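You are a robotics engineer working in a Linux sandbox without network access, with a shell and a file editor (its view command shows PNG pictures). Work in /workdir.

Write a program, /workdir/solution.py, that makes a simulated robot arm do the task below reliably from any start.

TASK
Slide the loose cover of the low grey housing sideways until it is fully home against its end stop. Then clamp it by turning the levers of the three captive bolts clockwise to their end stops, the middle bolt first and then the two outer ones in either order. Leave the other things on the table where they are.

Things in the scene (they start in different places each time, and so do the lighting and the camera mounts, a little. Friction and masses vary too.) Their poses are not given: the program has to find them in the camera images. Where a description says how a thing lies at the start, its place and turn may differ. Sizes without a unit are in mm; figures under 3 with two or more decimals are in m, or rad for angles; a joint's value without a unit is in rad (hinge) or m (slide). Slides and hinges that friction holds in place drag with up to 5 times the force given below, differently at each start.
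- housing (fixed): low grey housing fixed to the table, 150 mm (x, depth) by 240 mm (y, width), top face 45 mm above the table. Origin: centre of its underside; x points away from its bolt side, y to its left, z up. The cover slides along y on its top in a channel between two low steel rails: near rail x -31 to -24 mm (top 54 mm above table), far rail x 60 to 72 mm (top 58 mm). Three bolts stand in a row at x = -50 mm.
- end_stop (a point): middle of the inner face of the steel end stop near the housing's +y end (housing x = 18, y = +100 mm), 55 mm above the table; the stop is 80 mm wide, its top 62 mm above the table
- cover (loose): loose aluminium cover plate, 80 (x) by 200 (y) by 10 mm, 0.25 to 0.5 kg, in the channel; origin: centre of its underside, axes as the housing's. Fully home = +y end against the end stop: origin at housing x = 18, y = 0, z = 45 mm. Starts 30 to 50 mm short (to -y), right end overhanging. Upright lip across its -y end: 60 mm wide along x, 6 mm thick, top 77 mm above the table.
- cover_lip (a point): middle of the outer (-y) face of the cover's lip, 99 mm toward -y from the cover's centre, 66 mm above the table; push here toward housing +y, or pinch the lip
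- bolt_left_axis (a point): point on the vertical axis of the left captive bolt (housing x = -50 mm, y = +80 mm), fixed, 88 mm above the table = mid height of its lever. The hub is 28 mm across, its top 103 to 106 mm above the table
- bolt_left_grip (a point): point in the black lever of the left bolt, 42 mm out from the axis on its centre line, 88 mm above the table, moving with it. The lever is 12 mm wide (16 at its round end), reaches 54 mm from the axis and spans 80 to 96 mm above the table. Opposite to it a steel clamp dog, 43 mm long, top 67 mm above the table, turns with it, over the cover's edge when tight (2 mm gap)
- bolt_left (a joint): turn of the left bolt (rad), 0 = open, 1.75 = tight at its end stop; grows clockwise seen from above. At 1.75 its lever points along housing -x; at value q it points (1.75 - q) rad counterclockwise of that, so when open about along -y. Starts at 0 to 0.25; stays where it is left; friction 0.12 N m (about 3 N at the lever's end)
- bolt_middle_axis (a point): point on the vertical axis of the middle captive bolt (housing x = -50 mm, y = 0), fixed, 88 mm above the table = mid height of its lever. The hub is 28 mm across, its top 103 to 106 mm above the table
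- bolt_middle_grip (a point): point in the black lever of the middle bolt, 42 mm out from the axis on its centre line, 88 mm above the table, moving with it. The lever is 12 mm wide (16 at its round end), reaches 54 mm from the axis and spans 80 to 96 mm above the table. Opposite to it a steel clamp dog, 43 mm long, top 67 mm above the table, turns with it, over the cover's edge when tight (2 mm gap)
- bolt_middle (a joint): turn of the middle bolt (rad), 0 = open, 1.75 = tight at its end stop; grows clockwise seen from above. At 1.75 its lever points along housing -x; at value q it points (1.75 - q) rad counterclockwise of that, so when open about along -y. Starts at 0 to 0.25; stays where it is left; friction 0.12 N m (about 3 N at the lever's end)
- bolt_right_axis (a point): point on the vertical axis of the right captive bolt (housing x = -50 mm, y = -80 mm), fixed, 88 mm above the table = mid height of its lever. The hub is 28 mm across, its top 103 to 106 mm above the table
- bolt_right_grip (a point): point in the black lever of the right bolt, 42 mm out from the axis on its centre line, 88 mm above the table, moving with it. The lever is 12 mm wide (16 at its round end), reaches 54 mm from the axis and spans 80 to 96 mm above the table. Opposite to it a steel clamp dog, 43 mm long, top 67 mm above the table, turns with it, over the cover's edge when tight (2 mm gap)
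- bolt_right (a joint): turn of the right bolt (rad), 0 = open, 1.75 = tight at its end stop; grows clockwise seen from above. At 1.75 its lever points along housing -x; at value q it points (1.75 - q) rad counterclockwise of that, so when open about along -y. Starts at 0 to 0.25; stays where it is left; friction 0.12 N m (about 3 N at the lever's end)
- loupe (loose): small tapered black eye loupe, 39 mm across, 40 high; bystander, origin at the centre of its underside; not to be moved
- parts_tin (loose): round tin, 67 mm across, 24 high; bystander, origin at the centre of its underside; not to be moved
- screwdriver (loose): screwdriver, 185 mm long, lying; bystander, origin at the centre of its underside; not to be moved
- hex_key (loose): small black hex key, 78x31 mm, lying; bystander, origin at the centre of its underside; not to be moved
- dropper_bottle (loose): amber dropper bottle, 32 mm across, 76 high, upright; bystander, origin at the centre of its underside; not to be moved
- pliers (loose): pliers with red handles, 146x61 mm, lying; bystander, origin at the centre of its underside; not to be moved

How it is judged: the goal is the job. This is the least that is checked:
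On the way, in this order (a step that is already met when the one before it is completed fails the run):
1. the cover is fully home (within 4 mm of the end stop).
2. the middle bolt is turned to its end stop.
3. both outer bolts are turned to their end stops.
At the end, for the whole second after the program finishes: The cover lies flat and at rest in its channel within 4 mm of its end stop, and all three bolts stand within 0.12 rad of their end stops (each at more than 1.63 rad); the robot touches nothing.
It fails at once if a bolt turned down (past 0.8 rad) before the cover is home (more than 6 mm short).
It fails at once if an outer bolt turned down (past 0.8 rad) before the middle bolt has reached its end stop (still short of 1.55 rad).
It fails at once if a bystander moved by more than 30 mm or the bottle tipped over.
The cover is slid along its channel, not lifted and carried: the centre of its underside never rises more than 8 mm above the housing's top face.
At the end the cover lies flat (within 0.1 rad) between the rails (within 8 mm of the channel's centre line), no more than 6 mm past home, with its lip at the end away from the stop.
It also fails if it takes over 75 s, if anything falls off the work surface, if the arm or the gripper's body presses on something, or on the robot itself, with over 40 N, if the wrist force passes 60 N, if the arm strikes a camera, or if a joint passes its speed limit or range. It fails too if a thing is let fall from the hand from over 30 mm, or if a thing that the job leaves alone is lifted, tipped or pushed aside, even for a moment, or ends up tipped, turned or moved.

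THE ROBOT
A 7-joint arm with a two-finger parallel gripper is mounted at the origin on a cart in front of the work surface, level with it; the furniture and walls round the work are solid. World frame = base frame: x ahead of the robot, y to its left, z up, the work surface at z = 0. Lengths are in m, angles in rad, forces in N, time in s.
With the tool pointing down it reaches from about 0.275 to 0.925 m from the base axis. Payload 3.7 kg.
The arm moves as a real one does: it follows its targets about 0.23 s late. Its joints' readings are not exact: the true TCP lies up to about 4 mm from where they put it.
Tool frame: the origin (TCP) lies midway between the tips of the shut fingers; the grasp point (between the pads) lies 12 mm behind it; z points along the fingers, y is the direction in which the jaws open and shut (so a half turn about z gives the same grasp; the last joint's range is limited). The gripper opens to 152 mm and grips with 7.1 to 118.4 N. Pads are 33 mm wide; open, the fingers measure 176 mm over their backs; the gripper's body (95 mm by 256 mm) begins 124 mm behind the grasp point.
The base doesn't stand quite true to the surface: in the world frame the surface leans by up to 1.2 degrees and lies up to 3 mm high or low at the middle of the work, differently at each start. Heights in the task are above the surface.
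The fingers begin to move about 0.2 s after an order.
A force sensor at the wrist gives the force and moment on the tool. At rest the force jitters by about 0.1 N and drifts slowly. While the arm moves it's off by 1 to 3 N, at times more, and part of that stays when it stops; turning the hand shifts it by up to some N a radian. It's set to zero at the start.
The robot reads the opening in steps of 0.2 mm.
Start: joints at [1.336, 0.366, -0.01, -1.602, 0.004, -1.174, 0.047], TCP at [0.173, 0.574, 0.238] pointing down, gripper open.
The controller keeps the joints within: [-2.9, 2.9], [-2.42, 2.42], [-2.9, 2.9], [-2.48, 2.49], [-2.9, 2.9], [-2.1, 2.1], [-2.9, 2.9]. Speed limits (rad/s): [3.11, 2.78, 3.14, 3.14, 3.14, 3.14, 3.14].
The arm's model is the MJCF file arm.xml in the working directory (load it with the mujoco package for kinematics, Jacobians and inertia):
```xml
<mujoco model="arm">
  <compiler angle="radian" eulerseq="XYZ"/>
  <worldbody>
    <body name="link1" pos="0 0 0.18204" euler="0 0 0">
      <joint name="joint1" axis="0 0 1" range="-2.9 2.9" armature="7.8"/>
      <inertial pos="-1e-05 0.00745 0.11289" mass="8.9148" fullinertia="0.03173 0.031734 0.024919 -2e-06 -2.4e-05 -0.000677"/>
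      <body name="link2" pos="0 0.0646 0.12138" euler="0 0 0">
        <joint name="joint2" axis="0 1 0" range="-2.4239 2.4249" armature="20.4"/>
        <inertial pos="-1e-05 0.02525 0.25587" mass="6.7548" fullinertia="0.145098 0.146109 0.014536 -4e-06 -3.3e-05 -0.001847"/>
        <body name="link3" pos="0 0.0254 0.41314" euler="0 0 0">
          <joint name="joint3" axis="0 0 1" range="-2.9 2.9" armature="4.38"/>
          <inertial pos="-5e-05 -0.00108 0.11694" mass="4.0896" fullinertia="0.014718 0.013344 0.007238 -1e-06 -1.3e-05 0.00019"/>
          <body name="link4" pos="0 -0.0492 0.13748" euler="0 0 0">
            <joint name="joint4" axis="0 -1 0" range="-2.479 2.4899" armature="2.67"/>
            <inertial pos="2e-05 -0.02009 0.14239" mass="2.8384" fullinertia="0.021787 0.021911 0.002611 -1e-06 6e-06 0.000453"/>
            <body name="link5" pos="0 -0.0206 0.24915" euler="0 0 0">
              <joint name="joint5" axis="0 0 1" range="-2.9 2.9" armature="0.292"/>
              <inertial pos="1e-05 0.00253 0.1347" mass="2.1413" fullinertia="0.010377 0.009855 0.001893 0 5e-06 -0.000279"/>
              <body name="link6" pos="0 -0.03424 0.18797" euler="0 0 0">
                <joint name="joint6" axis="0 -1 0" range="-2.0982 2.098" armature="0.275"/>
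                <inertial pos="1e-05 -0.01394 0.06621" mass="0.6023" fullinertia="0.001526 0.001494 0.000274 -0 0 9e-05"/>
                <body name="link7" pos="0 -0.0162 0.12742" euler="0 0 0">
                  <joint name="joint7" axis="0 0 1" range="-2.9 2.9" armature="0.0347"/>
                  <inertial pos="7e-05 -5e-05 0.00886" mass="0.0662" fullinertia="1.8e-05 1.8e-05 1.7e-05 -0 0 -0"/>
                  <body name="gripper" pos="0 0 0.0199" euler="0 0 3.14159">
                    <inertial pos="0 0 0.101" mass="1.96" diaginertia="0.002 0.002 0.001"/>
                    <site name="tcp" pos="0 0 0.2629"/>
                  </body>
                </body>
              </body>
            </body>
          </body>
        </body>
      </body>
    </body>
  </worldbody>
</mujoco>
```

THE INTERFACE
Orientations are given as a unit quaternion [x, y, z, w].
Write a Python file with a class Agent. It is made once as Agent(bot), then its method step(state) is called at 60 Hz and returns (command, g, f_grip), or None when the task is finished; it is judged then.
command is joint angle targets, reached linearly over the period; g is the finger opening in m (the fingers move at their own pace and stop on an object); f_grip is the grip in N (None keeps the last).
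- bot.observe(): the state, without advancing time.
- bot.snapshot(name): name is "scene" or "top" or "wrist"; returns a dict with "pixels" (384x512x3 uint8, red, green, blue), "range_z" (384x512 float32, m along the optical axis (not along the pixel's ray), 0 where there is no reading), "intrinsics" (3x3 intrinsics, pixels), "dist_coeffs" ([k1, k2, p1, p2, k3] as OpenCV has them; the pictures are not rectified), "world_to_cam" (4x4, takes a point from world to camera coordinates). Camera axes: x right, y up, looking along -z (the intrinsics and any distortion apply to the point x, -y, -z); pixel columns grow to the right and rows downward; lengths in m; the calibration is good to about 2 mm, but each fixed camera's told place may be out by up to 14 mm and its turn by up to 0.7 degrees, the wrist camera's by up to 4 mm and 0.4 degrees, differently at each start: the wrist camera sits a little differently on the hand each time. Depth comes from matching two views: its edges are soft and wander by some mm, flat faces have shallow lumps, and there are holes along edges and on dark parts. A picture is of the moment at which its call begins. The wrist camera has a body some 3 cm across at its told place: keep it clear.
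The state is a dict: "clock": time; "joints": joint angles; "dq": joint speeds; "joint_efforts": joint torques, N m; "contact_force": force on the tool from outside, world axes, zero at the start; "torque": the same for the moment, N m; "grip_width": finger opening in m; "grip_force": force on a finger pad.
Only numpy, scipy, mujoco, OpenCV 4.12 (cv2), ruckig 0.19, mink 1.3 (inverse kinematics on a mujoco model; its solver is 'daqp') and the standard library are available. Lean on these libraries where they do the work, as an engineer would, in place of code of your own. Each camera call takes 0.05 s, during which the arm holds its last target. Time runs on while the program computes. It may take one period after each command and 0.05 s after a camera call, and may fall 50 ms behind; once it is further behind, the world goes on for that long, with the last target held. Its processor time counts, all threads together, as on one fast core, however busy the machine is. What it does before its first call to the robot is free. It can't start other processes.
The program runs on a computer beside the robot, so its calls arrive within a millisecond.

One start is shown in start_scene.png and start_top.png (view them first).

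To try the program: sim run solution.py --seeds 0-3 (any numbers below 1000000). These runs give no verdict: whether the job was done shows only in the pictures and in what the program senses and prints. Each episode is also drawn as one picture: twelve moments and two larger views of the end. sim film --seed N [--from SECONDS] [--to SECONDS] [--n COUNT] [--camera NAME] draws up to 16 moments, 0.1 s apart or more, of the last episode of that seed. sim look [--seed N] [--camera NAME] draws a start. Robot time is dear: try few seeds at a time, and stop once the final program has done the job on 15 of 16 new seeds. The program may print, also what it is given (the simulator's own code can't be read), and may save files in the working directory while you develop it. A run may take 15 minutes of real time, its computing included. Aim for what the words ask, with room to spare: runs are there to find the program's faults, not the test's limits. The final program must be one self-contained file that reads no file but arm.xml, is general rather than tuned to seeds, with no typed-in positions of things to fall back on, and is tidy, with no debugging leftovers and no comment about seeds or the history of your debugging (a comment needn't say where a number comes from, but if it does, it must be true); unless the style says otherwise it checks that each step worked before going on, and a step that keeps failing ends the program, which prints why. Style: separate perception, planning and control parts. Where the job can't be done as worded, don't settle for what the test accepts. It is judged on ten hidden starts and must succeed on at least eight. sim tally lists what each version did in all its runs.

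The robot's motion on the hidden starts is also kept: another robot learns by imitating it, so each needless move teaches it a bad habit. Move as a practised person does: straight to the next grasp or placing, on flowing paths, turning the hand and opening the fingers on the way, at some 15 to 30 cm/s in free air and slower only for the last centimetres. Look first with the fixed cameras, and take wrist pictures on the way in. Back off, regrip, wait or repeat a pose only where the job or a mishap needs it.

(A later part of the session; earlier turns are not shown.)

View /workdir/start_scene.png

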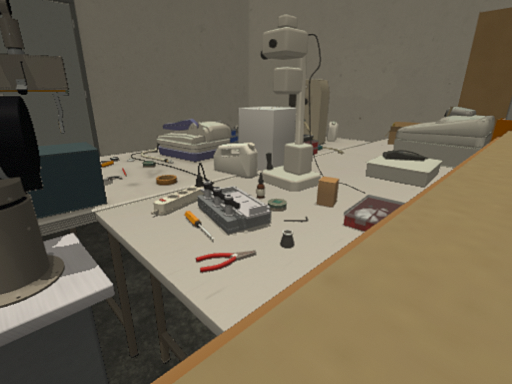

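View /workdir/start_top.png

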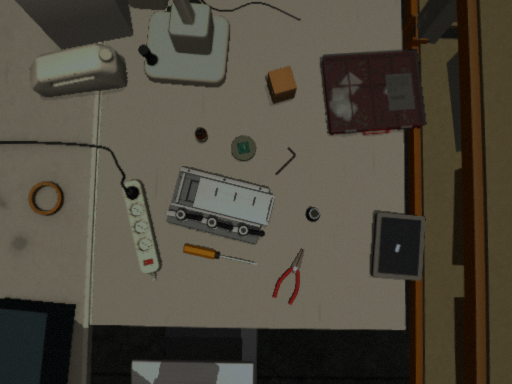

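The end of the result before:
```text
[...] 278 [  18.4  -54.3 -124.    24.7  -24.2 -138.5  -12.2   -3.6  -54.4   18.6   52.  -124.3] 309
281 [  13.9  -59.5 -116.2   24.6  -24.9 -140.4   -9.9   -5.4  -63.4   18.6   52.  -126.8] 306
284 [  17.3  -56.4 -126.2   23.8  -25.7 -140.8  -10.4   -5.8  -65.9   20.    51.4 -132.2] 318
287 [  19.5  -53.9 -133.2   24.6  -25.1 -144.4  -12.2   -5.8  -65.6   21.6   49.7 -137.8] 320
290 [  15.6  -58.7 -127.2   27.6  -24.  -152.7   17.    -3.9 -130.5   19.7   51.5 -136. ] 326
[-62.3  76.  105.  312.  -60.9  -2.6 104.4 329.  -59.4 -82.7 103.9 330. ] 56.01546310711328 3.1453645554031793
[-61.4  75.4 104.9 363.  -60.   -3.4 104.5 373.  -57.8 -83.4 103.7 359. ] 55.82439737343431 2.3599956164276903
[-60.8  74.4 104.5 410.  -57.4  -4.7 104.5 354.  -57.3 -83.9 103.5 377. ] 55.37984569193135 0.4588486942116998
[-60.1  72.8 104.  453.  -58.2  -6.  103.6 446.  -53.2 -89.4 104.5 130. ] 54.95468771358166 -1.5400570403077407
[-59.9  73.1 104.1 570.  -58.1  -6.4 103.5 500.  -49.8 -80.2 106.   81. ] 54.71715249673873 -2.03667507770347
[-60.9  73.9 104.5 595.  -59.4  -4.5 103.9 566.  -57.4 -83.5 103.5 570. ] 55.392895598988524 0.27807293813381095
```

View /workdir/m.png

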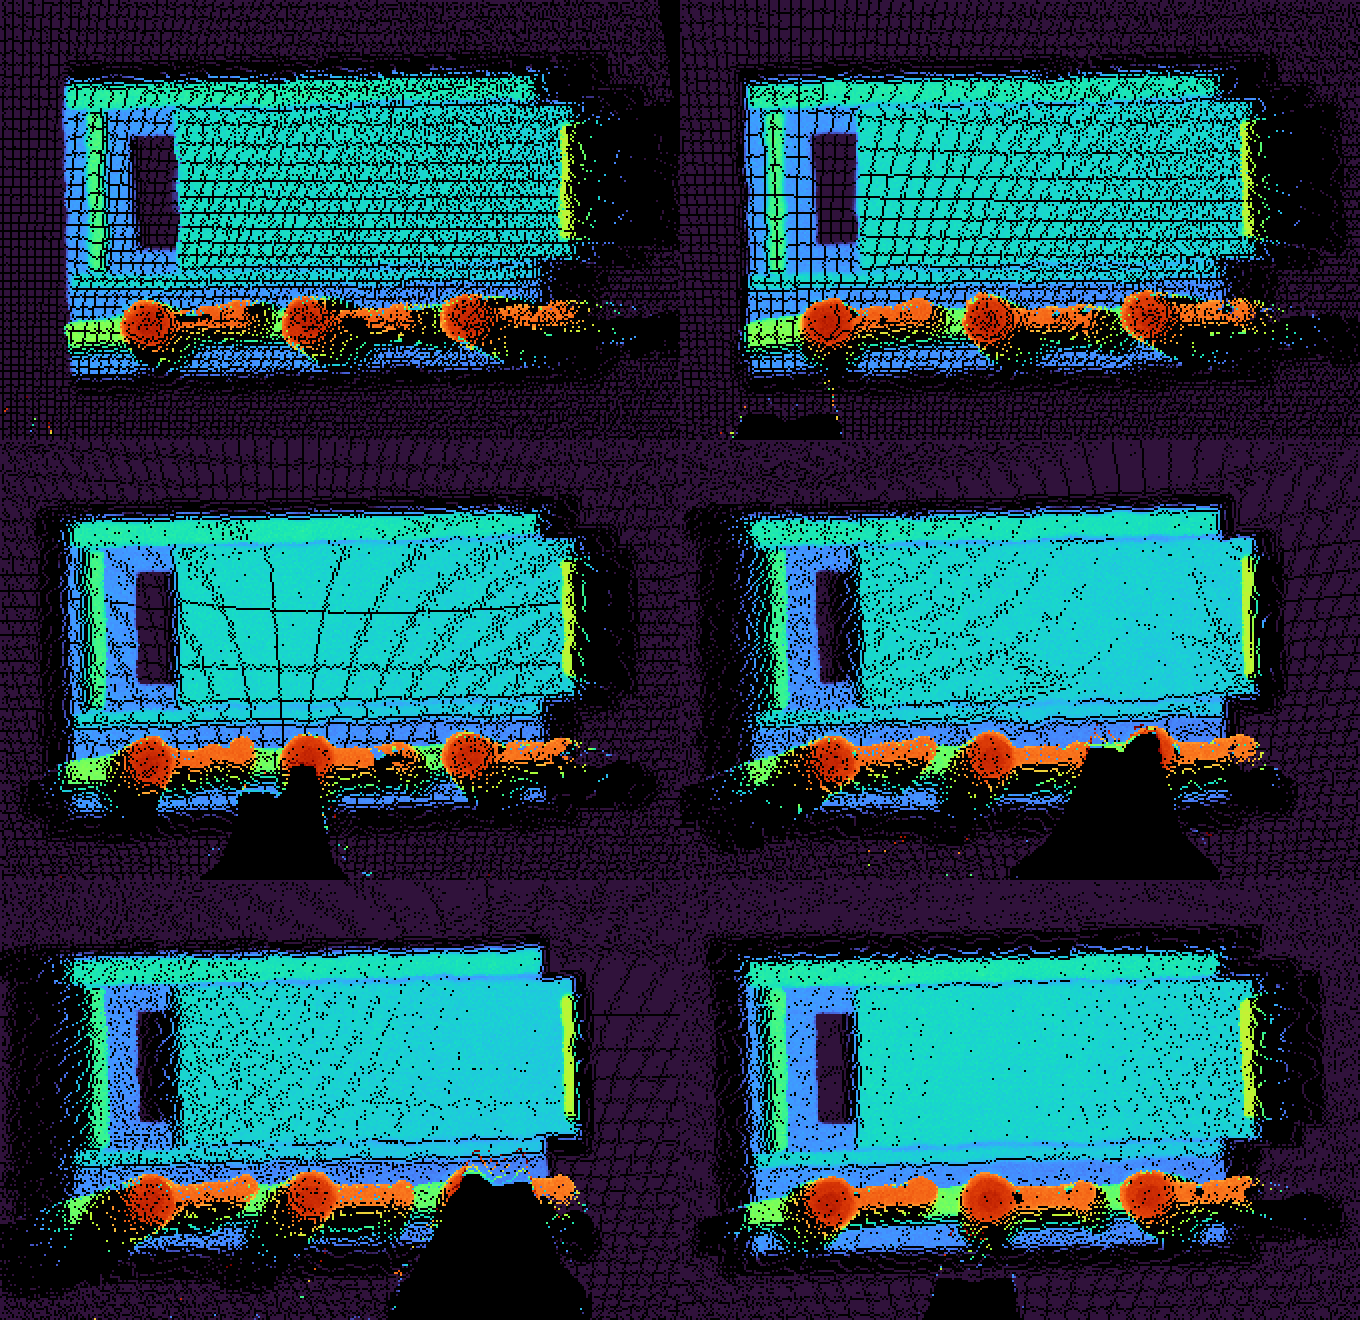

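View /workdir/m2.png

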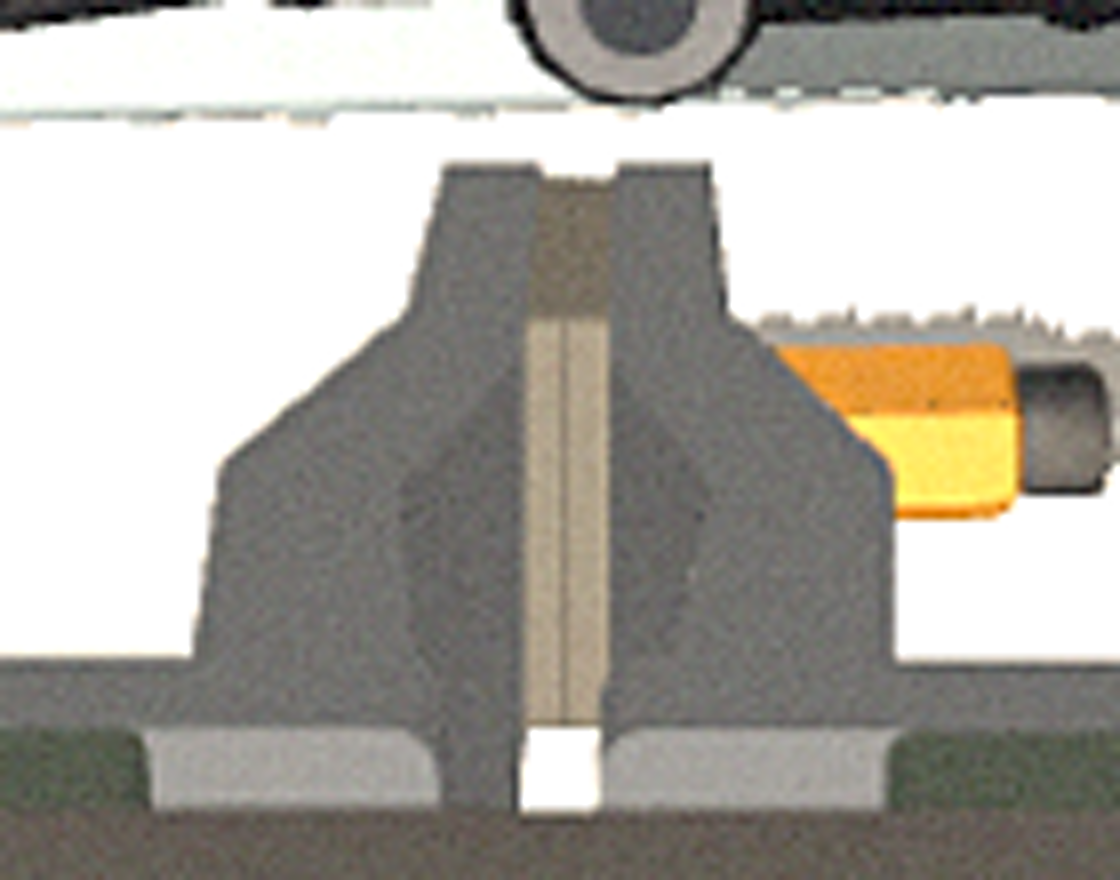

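```bash
cd /workdir; cat > solution.py <<'E'
"""Slide the housing's cover home, then turn its three clamp levers to their stops.

The top camera finds the housing and a wrist picture on the way in refines its pose.
The shut fingers push the cover by its lip. Each lever is then taken loosely between
the fingers and swung round, the hand turning with it. Every push ends when the wrist
feels the end stop, and is checked in a wrist picture while the hand moves on.

Lengths are in m, angles in rad. "Local" means in the housing's frame.
"""
from collections import deque
from dataclasses import dataclass
from functools import lru_cache

import cv2
import mink
import mujoco
import numpy as np
from scipy.signal import windows
from scipy.spatial.transform import Rotation

# ------------------------------------------------------------------ known shapes

BOLT_X = -0.050
BOLT_Y = {"middle": 0.0, "right": -0.080, "left": 0.080}  # in the order of turning
BOLT_TIGHT = 1.75
HUB_RADIUS, HUB_TOP = 0.014, 0.104
LEVER_TOP, LEVER_REACH = 0.096, 0.054
KNOB_RADIUS = 0.008  # the lever's round end
COVER_X = 0.018
LIP_HOME_Y, LIP_THICKNESS, LIP_TOP = -0.099, 0.006, 0.077
COVER_USUAL_GAP = 0.040
FINGER_THICKNESS = 0.012


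class Failure(Exception):
    """The job cannot go on; the message says why."""


@dataclass(frozen=True)
class Frame:
    """The housing's pose in the world."""

    origin: np.ndarray
    axes: np.ndarray

    @classmethod
    def on_table(cls, plane, xy, yaw):
        """The frame standing at xy on the plane z = plane . (x, y, 1)."""
        forward = np.array([np.cos(yaw), np.sin(yaw)])
        x = np.append(forward, plane[:2] @ forward)
        z = np.append(-plane[:2], 1.0)
        axes = np.column_stack([x, np.cross(z, x), z])
        origin = np.append(xy, plane[:2] @ xy + plane[2])
        return cls(origin, axes / np.linalg.norm(axes, axis=0))

    @property
    def yaw(self):
        return np.arctan2(self.axes[1, 0], self.axes[0, 0])

    def to_world(self, local):
        return np.asarray(local) @ self.axes.T + self.origin

    def to_local(self, world):
        return (world - self.origin) @ self.axes

    def shifted(self, local):
        return Frame(self.to_world(local), self.axes)


# -------------------------------------------------------------------- perception

WORKSPACE = np.array([[0.25, -0.50], [0.95, 0.50]])  # x, y corners of the area searched
MAP_CELL = 0.005
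MAP_CEILING = 0.11
MAX_MISMATCH = 0.024  # rms height difference between the map and the housing's shape


@lru_cache
def pixel_rays(intrinsics, distortion, shape):
    """For each pixel, the point in camera axes that it shows at unit depth."""
    rows, columns = np.indices(shape, dtype=np.float32)
    pixels = np.stack([columns, rows], axis=-1).reshape(-1, 1, 2)
    flat = cv2.undistortPoints(pixels, np.reshape(intrinsics, (3, 3)), np.array(distortion))
    return np.column_stack([flat[:, 0, 0], -flat[:, 0, 1], -np.ones(len(flat), np.float32)])


def point_cloud(picture, depth_scale=1.0):
    """World points of all pixels that have a depth."""
    depth = picture["range_z"]
    rays = pixel_rays(tuple(np.ravel(picture["intrinsics"])), tuple(picture["dist_coeffs"]),
                      depth.shape)
    valid = depth.ravel() > 0
    pose = np.linalg.inv(picture["world_to_cam"])
    return (rays[valid] * (depth_scale * depth.ravel()[valid, None])) @ pose[:3, :3].T + pose[:3, 3]


def fit_table(points):
    """Plane z = (a, b, c) . (x, y, 1) of the table among the points."""
    points = points[::8]
    points = points[np.abs(points[:, 2]) < 0.04]
    if len(points) < 200:
        raise Failure("the table is not in view")
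    design = np.column_stack([points[:, :2], np.ones(len(points))])
    plane = np.array([0.0, 0.0, np.median(points[:, 2])])
    for tolerance in (0.02, 0.01, 0.006, 0.004):
        near = np.abs(design @ plane - points[:, 2]) < tolerance
        plane = np.linalg.lstsq(design[near], points[near, 2], rcond=None)[0]
    return plane


def housing_templates():
    """(yaw, height map, mask) of the housing with open levers, at every few degrees."""
    ticks = np.arange(-32, 33) * MAP_CELL
    grid_x, grid_y = np.meshgrid(ticks, ticks, indexing="ij")
    templates = []
    for yaw in np.radians(np.arange(-180, 180, 4)):
        x = np.cos(yaw) * grid_x + np.sin(yaw) * grid_y
        y = np.cos(yaw) * grid_y - np.sin(yaw) * grid_x
        height = np.zeros(x.shape, np.float32)
        height[(abs(x) < 0.075) & (abs(y) < 0.120)] = 0.045
        height[(x > -0.031) & (x < 0.072) & (abs(y) < 0.120)] = 0.055
        for bolt_y in BOLT_Y.values():
            height[(abs(x - BOLT_X) < 0.006) & (y < bolt_y) & (y > bolt_y - LEVER_REACH)] = LEVER_TOP
            height[np.hypot(x - BOLT_X, y - bolt_y) < HUB_RADIUS] = HUB_TOP
        templates.append((yaw, height, np.float32((abs(x) < 0.095) & (abs(y) < 0.140))))
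    return templates


def find_housing(points, templates):
    """Rough pose of the housing, by matching its shape to the top camera's height map."""
    points = points[np.all((points[:, :2] > WORKSPACE[0]) & (points[:, :2] < WORKSPACE[1]), axis=1)]
    plane = fit_table(points)
    heights = points[:, 2] - points[:, :2] @ plane[:2] - plane[2]
    cells = ((points[:, :2] - WORKSPACE[0]) / MAP_CELL).astype(int)
    height_map = np.zeros(cells.max(axis=0) + 1, np.float32)
    np.maximum.at(height_map, tuple(cells.T), np.float32(np.minimum(heights, MAP_CEILING)))
    matches = []
    for yaw, template, mask in templates:
        squares = cv2.matchTemplate(height_map, template, cv2.TM_SQDIFF, mask=mask)
        least, _, (column, row), _ = cv2.minMaxLoc(squares)
        matches.append((least / mask.sum(), yaw, row + len(mask) / 2, column + len(mask) / 2))
    mean_square, yaw, *cell = min(matches)
    if mean_square > MAX_MISMATCH ** 2:
        raise Failure("the top camera shows nothing shaped like the housing")
    return Frame.on_table(plane, WORKSPACE[0] + np.array(cell) * MAP_CELL, yaw)


def tallest_along(points, start, end, half_width=0.10):
    """World height of the tallest thing beside the straight way from start to end."""
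    way = (end - start)[:2]
    offsets = points[:, :2] - start[:2]
    share = np.clip(offsets @ way / (way @ way), 0, 1)
    beside = np.linalg.norm(offsets - share[:, None] * way, axis=1) < half_width
    hand = (np.linalg.norm(offsets, axis=1) < 0.16) & (points[:, 2] > start[2] - 0.01)
    heights = np.sort(points[beside & ~hand, 2])
    return heights[-20] if len(heights) >= 20 else 0.0  # the very highest may be stray readings


def find_hub(local, guess):
    """Centre (x, y, z) of the top of the hub near the local xy guess, or None."""
    local = local[np.abs(local[:, 2] - HUB_TOP) < 0.010]
    centre = np.append(guess, HUB_TOP)
    for radius in (0.028, 0.019):
        near = local[np.linalg.norm(local[:, :2] - centre[:2], axis=1) < radius]
        if len(near) < 100:
            return None
        top = near[near[:, 2] > np.percentile(near[:, 2], 80) - 0.005]
        centre = top.mean(axis=0)
    narrowest_spread = np.sqrt(np.linalg.eigvalsh(np.cov(top[:, :2].T))[0])
    return centre if narrowest_spread > 0.35 * HUB_RADIUS else None  # 0.5 for a whole disc


def refine_housing(picture, rough, depth_scale=1.0):
    """The housing's pose from its hubs in a wrist picture, and the depth scale they imply."""
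    points = point_cloud(picture, depth_scale)
    points = points[np.all(np.abs(points[:, :2] - rough.origin[:2]) < 0.22, axis=1)]
    plane = fit_table(points)
    frame = Frame.on_table(plane, rough.origin[:2], rough.yaw)
    local = frame.to_local(points)
    local = local[(np.abs(local[:, 2] - HUB_TOP - 0.003) < 0.007)
                  & (np.abs(local[:, 0] - BOLT_X) < 0.06) & (np.abs(local[:, 1]) < 0.135)]
    if len(local) < 300:
        raise Failure("the wrist camera does not show the bolts")
    row_centre = local[:, :2].mean(axis=0)
    hubs = [find_hub(local, row_centre + [0, BOLT_Y[name]]) for name in ("right", "middle", "left")]
    if any(hub is None for hub in hubs):
        raise Failure("the wrist camera does not show all three bolts")
    right, middle, left = frame.to_world(hubs)
    scale = (BOLT_Y["left"] - BOLT_Y["right"]) / np.linalg.norm(left - right)
    if abs(scale - 1) > 0.04 or np.linalg.norm((left + right) / 2 - middle) > 0.004:
        raise Failure("the bolts seen by the wrist camera do not stand in their row")
    yaw = np.arctan2(right[0] - left[0], left[1] - right[1])
    frame = Frame.on_table(plane, rough.origin[:2], yaw)
    x, y, _ = frame.to_local((right + middle + left) / 3)
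    return frame.shifted([x - BOLT_X, y, 0.0]), depth_scale * scale


def read_cover_gap(local):
    """How far the cover is short of home, by the top of its lip; None if that is not seen."""
    x, y, z = local.T
    lip = y[(np.abs(x - COVER_X) < 0.028) & (np.abs(z - LIP_TOP) < 0.006)
            & (y > LIP_HOME_Y - 0.065) & (y < LIP_HOME_Y + 0.020)]
    if len(lip) < 30:
        return None
    return LIP_HOME_Y + LIP_THICKNESS / 2 - np.median(lip)


def read_bolt_turn(local, name):
    """A bolt's turn, by the bearing of its lever from its hub; None if that is not seen."""
    hub = find_hub(local, [BOLT_X, BOLT_Y[name]])
    if hub is None:
        return None
    x, y, _ = (local[np.abs(local[:, 2] - hub[2] + HUB_TOP - LEVER_TOP) < 0.004] - hub).T
    radius = np.hypot(x, y)
    turns = BOLT_TIGHT - np.arctan2(-y, -x)
    turns = turns[(radius > 0.024) & (radius < LEVER_REACH) & (turns > -0.4) & (turns < 2.2)]
    if len(turns) < 40:
        return None
    return np.mean(np.percentile(turns, [10, 90]))


class Survey:
    """What the wrist camera has shown: the housing's pose and how its parts stand."""

    def __init__(self, picture, rough):
        frame, self.depth_scale = refine_housing(picture, rough)
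        self.frame, _ = refine_housing(picture, frame, self.depth_scale)
        local = self._local_points(picture)
        self.readings = {name: self._read(local, name) for name in ("cover", *BOLT_Y)}
        for name, reading in self.readings.items():
            if reading is None:
                raise Failure(f"the wrist camera does not show how the {label(name)} stands")

    def update(self, picture, name):
        """Read one part anew; tell whether it could be seen."""
        reading = self._read(self._local_points(picture), name)
        if reading is not None:
            self.readings[name] = reading
        return reading is not None

    def _local_points(self, picture):
        local = self.frame.to_local(point_cloud(picture, self.depth_scale))
        return local[(local[:, 2] > LIP_TOP - 0.010) & (local[:, 2] < HUB_TOP + 0.010)]

    @staticmethod
    def _read(local, name):
        return read_cover_gap(local) if name == "cover" else read_bolt_turn(local, name)


def label(name):
    return name if name == "cover" else f"{name} bolt"


# ---------------------------------------------------------------------- planning

TRAVEL_SPEED, LIFT_SPEED, LOWER_SPEED, PUSH_SPEED, CREEP_SPEED = 0.27, 0.16, 0.12, 0.06, 0.012
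TRAVEL_CLEARANCE = 0.06
VIEW_POINT = (-0.075, 0.060, 0.220)  # local; from here the fingers hide no part of the housing
HOVER_HEIGHT = 0.124  # fingertips clear of the hubs
PARK_HEIGHT = 0.160
LIP_PUSH_HEIGHT = 0.061
LEVER_PUSH_HEIGHT = 0.082
LIP_STANDOFF = 0.010
FORK_OPENING = 0.036
FORK_RADIUS = 0.0375  # pads on the lever's round end, clear of its own hub and of the next
OVERTRAVEL = 0.009  # how far past its expected place a stop is sought
BACK_OFF = 0.007


@dataclass(frozen=True)
class Waypoint:
    """A pose (world x, y, z, yaw, finger opening) and the speed on the way to it."""

    pose: np.ndarray
    speed: float


@dataclass(frozen=True)
class Stroke:
    """A route that starts above a part and pushes it to its stop, ending along housing +y."""

    route: list
    stop: np.ndarray  # local place of the TCP at which the stop is expected


def waypoint(frame, local, speed, yaw=0.0, opening=0.0):
    return Waypoint(np.append(frame.to_world(local), [frame.yaw + yaw, opening]), speed)


def plan_view(frame):
    return waypoint(frame, VIEW_POINT, TRAVEL_SPEED)


def plan_transit(start, view, tallest):
    """From the start pose to the view point, over whatever stands in between."""
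    route = []
    for share in (0.15, 0.65):
        pose = start + share * (view.pose - start)
        pose[2] = max(pose[2], tallest + TRAVEL_CLEARANCE)
        route.append(Waypoint(pose, TRAVEL_SPEED))
    return route + [view]


def plan_cover(frame, gap):
    """Come down behind the lip with shut fingers and push the cover home."""
    stop = np.array([COVER_X, LIP_HOME_Y - FINGER_THICKNESS, LIP_PUSH_HEIGHT])
    entry = stop - [0, gap + LIP_STANDOFF, 0]
    return Stroke([waypoint(frame, [*entry[:2], HOVER_HEIGHT], TRAVEL_SPEED),
                   waypoint(frame, entry, LOWER_SPEED),
                   waypoint(frame, stop - [0, 0.007, 0], PUSH_SPEED),
                   waypoint(frame, stop + [0, OVERTRAVEL, 0], CREEP_SPEED)], stop)


def plan_lever(frame, name, turn):
    """Come down astride the lever and swing it to its stop with the trailing pad."""
    slack = FORK_OPENING / 2 - KNOB_RADIUS
    knob_arm = LEVER_REACH - KNOB_RADIUS

    def place(at_turn, lead, height=LEVER_PUSH_HEIGHT):
        offset = Rotation.from_euler("z", BOLT_TIGHT - at_turn).apply([-FORK_RADIUS, lead, 0])
        return offset + [BOLT_X, BOLT_Y[name], height]

    def fork(speed, at_turn, lead, height=LEVER_PUSH_HEIGHT):
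        return waypoint(frame, place(at_turn, lead, height), speed, BOLT_TIGHT - at_turn, FORK_OPENING)

    creep_from = max(turn, BOLT_TIGHT - 0.005 / knob_arm)
    route = [fork(TRAVEL_SPEED, turn, 0.0, HOVER_HEIGHT), fork(LOWER_SPEED, turn, 0.0)]
    route += [fork(PUSH_SPEED, q, slack) for q in np.linspace(turn, creep_from, 16)]
    route += [fork(CREEP_SPEED, q, slack)
              for q in np.linspace(creep_from, BOLT_TIGHT + OVERTRAVEL / knob_arm, 4)]
    return Stroke(route, place(BOLT_TIGHT, slack))


def plan_stroke(frame, name, reading):
    return plan_cover(frame, reading) if name == "cover" else plan_lever(frame, name, reading)


def plan_release(frame, pose, force, height):
    """Give way to the force on the fingers, so that they drag on nothing, then rise."""
    local = frame.to_local(pose[:3])
    local += BACK_OFF * (force @ frame.axes) / max(np.linalg.norm(force), 5.0)
    yaw, opening = pose[3] - frame.yaw, pose[4]
    return [waypoint(frame, local, PUSH_SPEED, yaw, opening),
            waypoint(frame, [*local[:2], height], LIFT_SPEED, yaw, opening)]


# ----------------------------------------------------------------------- control

PERIOD = 1 / 60
BLEND_STEPS = 29  # corners and changes of speed are spread over this many periods
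TURN_RATE = 1.8
SETTLE_STEPS = 20  # periods that the arm needs to catch up with its target
GRIP_FORCE = 80.0


class Arm:
    """Follows routes with the tool pointing down.

    A lead point runs along the route's straight legs. The target is a moving average of
    it, which rounds the corners and lets a route be replaced while the arm is moving.
    """

    def __init__(self):
        model = mujoco.MjModel.from_xml_path("arm.xml")
        self._commanded = mink.Configuration(model)
        self._measured = mink.Configuration(model)
        self._tool = mink.FrameTask("tcp", "site", position_cost=1.0, orientation_cost=0.5)
        self._elbow = mink.PostureTask(model, cost=np.array([0, 0, 0.01, 0, 0, 0, 0]))
        self._elbow.set_target(np.zeros(model.nq))
        self._limits = [mink.ConfigurationLimit(model, min_distance_from_limits=0.05)]
        self._weights = windows.triang(BLEND_STEPS) / windows.triang(BLEND_STEPS).sum()
        self._forces = deque(maxlen=3)
        self._route = deque()
        self._idle_steps = 0

    def start(self, state):
        self.sense(state)
        self._commanded.update(state["joints"])
        self.target = self.pose.copy()
        self.halt()

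    def sense(self, state):
        self._measured.update(state["joints"])
        tool = self._measured.get_transform_frame_to_world("tcp", "site").as_matrix()
        self.pose = np.append(tool[:3, 3], [np.arctan2(tool[1, 0], tool[0, 0]), state["grip_width"]])
        self._forces.append(np.array(state["contact_force"]))
        self.force = np.mean(self._forces, axis=0)

    def follow(self, route):
        self._route = deque(route)
        self._idle_steps = 0

    def halt(self):
        """Stop the target where it is."""
        self._route.clear()
        self._trail = deque([self.target] * BLEND_STEPS, maxlen=BLEND_STEPS)

    @property
    def arrived(self):
        return self._idle_steps > BLEND_STEPS + SETTLE_STEPS

    def command(self):
        """Advance by one period and return the order for the robot."""
        self._idle_steps = 0 if self._route else self._idle_steps + 1
        self._trail.append(self._advance(self._trail[-1]))
        self.target = self._weights @ np.array(self._trail)
        rotation = mink.SO3.from_rpy_radians(np.pi, 0.0, self.target[3])
        self._tool.set_target(mink.SE3.from_rotation_and_translation(rotation, self.target[:3]))
        for _ in range(2):
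            velocity = mink.solve_ik(self._commanded, [self._tool, self._elbow], PERIOD, "daqp",
                                     damping=1e-6, limits=self._limits)
            self._commanded.integrate_inplace(velocity, PERIOD)
        return self._commanded.q.copy(), max(float(self.target[4]), 0.0), GRIP_FORCE

    def _advance(self, lead):
        time_left = PERIOD
        while self._route:
            leg = self._route[0].pose - lead
            duration = max(np.linalg.norm(leg[:3]) / self._route[0].speed, abs(leg[3]) / TURN_RATE)
            if duration > time_left:
                return lead + leg * time_left / duration
            time_left -= duration
            lead = self._route.popleft().pose
        return lead


# ----------------------------------------------------------------------- the job

ATTEMPTS = 3
STOP_FORCE = 6.0  # rise above the sliding drag that marks a stop; more at each new attempt
STOP_ZONE = 0.008  # how far before its expected place a stop may be met
FORCE_LIMIT = 36.0
LANDING_FORCE = 15.0  # upward force that means the fingers came down on something
COVER_TOLERANCE = 0.004
TURN_TOLERANCE = 0.09


class Agent:
    """Runs the job as a coroutine that yields once per control period."""

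    def __init__(self, bot):
        self._bot = bot
        self._templates = housing_templates()
        self._arm = Arm()
        self._arm.start(bot.observe())
        self._job = self._run()

    def step(self, state):
        self._arm.sense(state)
        try:
            next(self._job)
        except StopIteration:
            return None
        except Failure as failure:
            print(f"Stopped: {failure}.")
            return None
        return self._arm.command()

    def _run(self):
        yield from self._approach()
        parts = ["cover", *BOLT_Y]
        for name, following in zip(parts, parts[1:] + [None]):
            yield from self._drive_home(name, following)
        yield from self._move_until(lambda: False)
        print("Done: the cover is home and all three bolts are at their stops.")

    def _approach(self):
        """Find the housing from above, head for the cover and survey it on the way."""
        points = point_cloud(self._bot.snapshot("top"))
        rough = find_housing(points, self._templates)
        start, view = self._arm.target, plan_view(rough)
        transit = plan_transit(start, view, tallest_along(points, start[:3], view.pose[:3]))
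        self._arm.follow(transit + plan_cover(rough, COVER_USUAL_GAP).route[:1])
        yield from self._move_until(lambda: rough.to_local(self._arm.pose[:3])[1] < VIEW_POINT[1])
        for attempt in range(1, ATTEMPTS + 1):
            try:
                self._survey = Survey(self._bot.snapshot("wrist"), rough)
                self._frame = self._survey.frame
                return
            except Failure as failure:
                if attempt == ATTEMPTS:
                    raise
                print(f"Looking again: {failure}.")
            self._arm.follow([plan_view(rough.shifted([-0.02 * attempt, -0.03 * attempt, 0.0]))])
            yield from self._move_until(lambda: False)

    def _drive_home(self, name, following):
        """Push one part to its stop and check it while leaving for the following one."""
        for attempt in range(1, ATTEMPTS + 1):
            stroke = self._stroke(name)
            free_force = self._arm.force
            felt = yield from self._push(stroke, free_force, attempt * STOP_FORCE)
            overshoot = self._tip()[1] - stroke.stop[1]
            self._arm.halt()
            route = plan_release(self._frame, np.append(self._arm.pose[:4], self._arm.target[4]),
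                                 self._arm.force - free_force,
                                 HOVER_HEIGHT if following else PARK_HEIGHT)
            self._arm.follow(route + (self._stroke(following).route[:1] if following else []))
            while self._tip()[2] < HUB_TOP + 0.010 and not self._arm.arrived:
                yield
            seen = self._survey.update(self._bot.snapshot("wrist"), name)
            if not felt:
                trouble = "no end stop was felt where it should be"
            elif not seen:
                trouble = "the wrist camera could not see it"
            elif not self._is_home(name):
                trouble = f"it is seen short of its stop (reading {self._survey.readings[name]:.3f})"
            else:
                if name == "cover":  # the touch shows where the housing is for the fingers
                    self._frame = self._frame.shifted([0.0, overshoot, 0.0])
                return
            print(f"Attempt {attempt} at the {label(name)} failed: {trouble}.")
        self._arm.halt()
        raise Failure(f"the {label(name)} could not be brought to its stop: {trouble}")

    def _push(self, stroke, free_force, stop_force):
        """Run a stroke until something resists; tell whether that was the end stop."""
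        self._arm.follow(stroke.route)
        drag = deque([0.0], maxlen=12)
        while not self._arm.arrived:
            force = (self._arm.force - free_force) @ self._frame.axes
            _, short, below = stroke.stop - self._tip()
            at_stop = short < STOP_ZONE and abs(below) < 0.005
            if not at_stop:
                drag.append(-force[1])
            elif -force[1] > np.median(drag) + stop_force:
                return True
            if np.linalg.norm(force) > FORCE_LIMIT or force[2] > LANDING_FORCE:
                return False
            yield
        return False

    def _move_until(self, condition):
        """Move through free air until the condition holds or the route ends."""
        while not (condition() or self._arm.arrived):
            if np.linalg.norm(self._arm.force) > FORCE_LIMIT:
                raise Failure("the hand ran into something on its way")
            yield

    def _stroke(self, name):
        return plan_stroke(self._frame, name, self._survey.readings[name])

    def _tip(self):
        return self._frame.to_local(self._arm.pose[:3])

    def _is_home(self, name):
        reading = self._survey.readings[name]
        return reading < COVER_TOLERANCE if name == "cover" else reading > BOLT_TIGHT - TURN_TOLERANCE
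E
cat > dev/tail.py <<'E'

import pickle as _pk, time as _tm
_A=Agent
class _Bot:
    def __init__(s,b): s.b=b;s.pics=[]
    def observe(s): return s.b.observe()
    def snapshot(s,n):
        st=s.b.observe();p=s.b.snapshot(n);s.pics.append((n,st,p));return p
class Agent(_A):
    def __init__(s,bot):
        s.B=_Bot(bot);s.log=[];super().__init__(s.B)
    def _drive_home(s,name,f):
        if name=='cover': print('survey',s._frame.origin.round(4),round(s._frame.yaw,3),'scale',round(s._survey.depth_scale,4),{k:round(float(v),4) for k,v in s._survey.readings.items()})
        yield from super()._drive_home(name,f)
        print('   seen',name,round(float(s._survey.readings[name]),4))
    def _push(s,stroke,ff,sf):
        r=yield from super()._push(stroke,ff,sf)
        print(f"   push t={s.log[-1][0]['clock']:.2f}",r,'tip-stop mm',((s._tip()-stroke.stop)*1e3).round(1),'F',((s._arm.force-ff)@s._frame.axes).round(1))
        return r
    def step(s,st):
        r=super().step(st)
        if r is None:
            v=getattr(s,'_survey',None)
            _pk.dump(dict(log=s.log,pics=s.B.pics,frame=v and (v.frame.origin,v.frame.axes),scale=v and v.depth_scale),open(f'/workdir/data/r_{int(_tm.time()*1000)}.pkl','wb'))
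        else: s.log.append((st,r[0],s._arm.pose.copy(),s._arm.target.copy()))
        return r
E
cat > dev/off.py <<'E'
import sys;sys.path.insert(0,'.')
from solution import *
import pickle,glob,time
est,log,pics=pickle.load(open(sorted(glob.glob('data/f_*'))[-1],'rb'))
T=housing_templates();pts=point_cloud(pics[0][2]);r=find_housing(pts,T);print(r.origin,r.yaw,tallest_along(pts,np.array([.173,.574,.238]),plan_view(r).pose[:3]))
for n,st,p in pics:
    if n!='wrist':continue
    t=time.process_time()
    try:
        s=Survey(p,r);print(s.frame.origin.round(4),round(s.frame.yaw,4),round(s.depth_scale,4),{k:round(float(v),4) for k,v in s.readings.items()},time.process_time()-t)
    except Failure as f: print(f)
# dry run of the planned motion with an ideal arm: clearance of the fingers to hubs and lip
a=Arm();a.start(pics[0][1]);F=s.frame;v=plan_view(r)
route=plan_transit(a.target,v,.21);qs=[];tg=[]
def go(route,stop=None):
    a.follow(route)
    while a._idle_steps<BLEND_STEPS:
        qs.append(a.command()[0]);tg.append(a.target);l=F.to_local(a.target[:3])
        if stop is not None and not len(a._route)>4 and l[1]>stop[1] and abs(l[2]-stop[2])<.002: a.halt();return
t=time.process_time()
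for n in ['cover',*BOLT_Y]:
    st=plan_stroke(F,n,s.readings[n]);go(route+st.route,st.stop);print(n,len(qs)/60)
    route=plan_release(F,a.target,F.axes@[0,-10,0],HOVER_HEIGHT)
qs=np.array(qs);print((time.process_time()-t)/len(qs),qs.min(0).round(2),qs.max(0).round(2),abs(np.diff(qs,axis=0)*60).max(0).round(2))
g=np.array([(x,y) for x in np.linspace(-.0165,.0165,12) for y in np.linspace(0,.012,5)])
best=[]
for i,p in enumerate(tg):
    l=F.to_local(p[:3]);R=Rotation.from_euler('z',p[3]-F.yaw).as_matrix()[:2,:2]
    P=np.vstack([g+[0,p[4]/2],-(g+[0,p[4]/2])])@R.T+l[:2]
    best.append(min(np.hypot(max(0,l[2]-.106),np.linalg.norm(P-[BOLT_X,y],axis=1).min()-.014) for y in BOLT_Y.values()))
print('hub clearance',np.min(best),np.argmin(best)/60)
E
OMP_NUM_THREADS=1 python dev/off.py
```

```text
[ 0.5575     -0.0875      0.01233668] -0.2792526803190927 0.22597598693341303
the wrist camera does not show all three bolts
[ 0.547  -0.0871 -0.0035] -0.2553 1.0084 {'cover': 0.0356, 'middle': 0.1675, 'right': 0.1542, 'left': 0.0708} 0.03689055500000005
the wrist camera does not show all three bolts
the wrist camera does not show all three bolts
the wrist camera does not show all three bolts
[ 0.5473 -0.0873 -0.0057] -0.2565 1.0147 {'cover': 0.0359, 'middle': 0.1663, 'right': 0.1429, 'left': 0.0857} 0.04069257599999998
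cover 5.483333333333333
middle 8.933333333333334
right 12.283333333333333
left 15.7
0.00015724930679405526 [-0.38  0.05 -0.   -2.11 -0.   -1.19 -1.67] [ 1.33  0.52  0.   -1.61  0.   -0.69  0.36] [0.63 0.33 0.   0.3  0.   0.32 2.09]
hub clearance 0.008056880336814344 14.9
```

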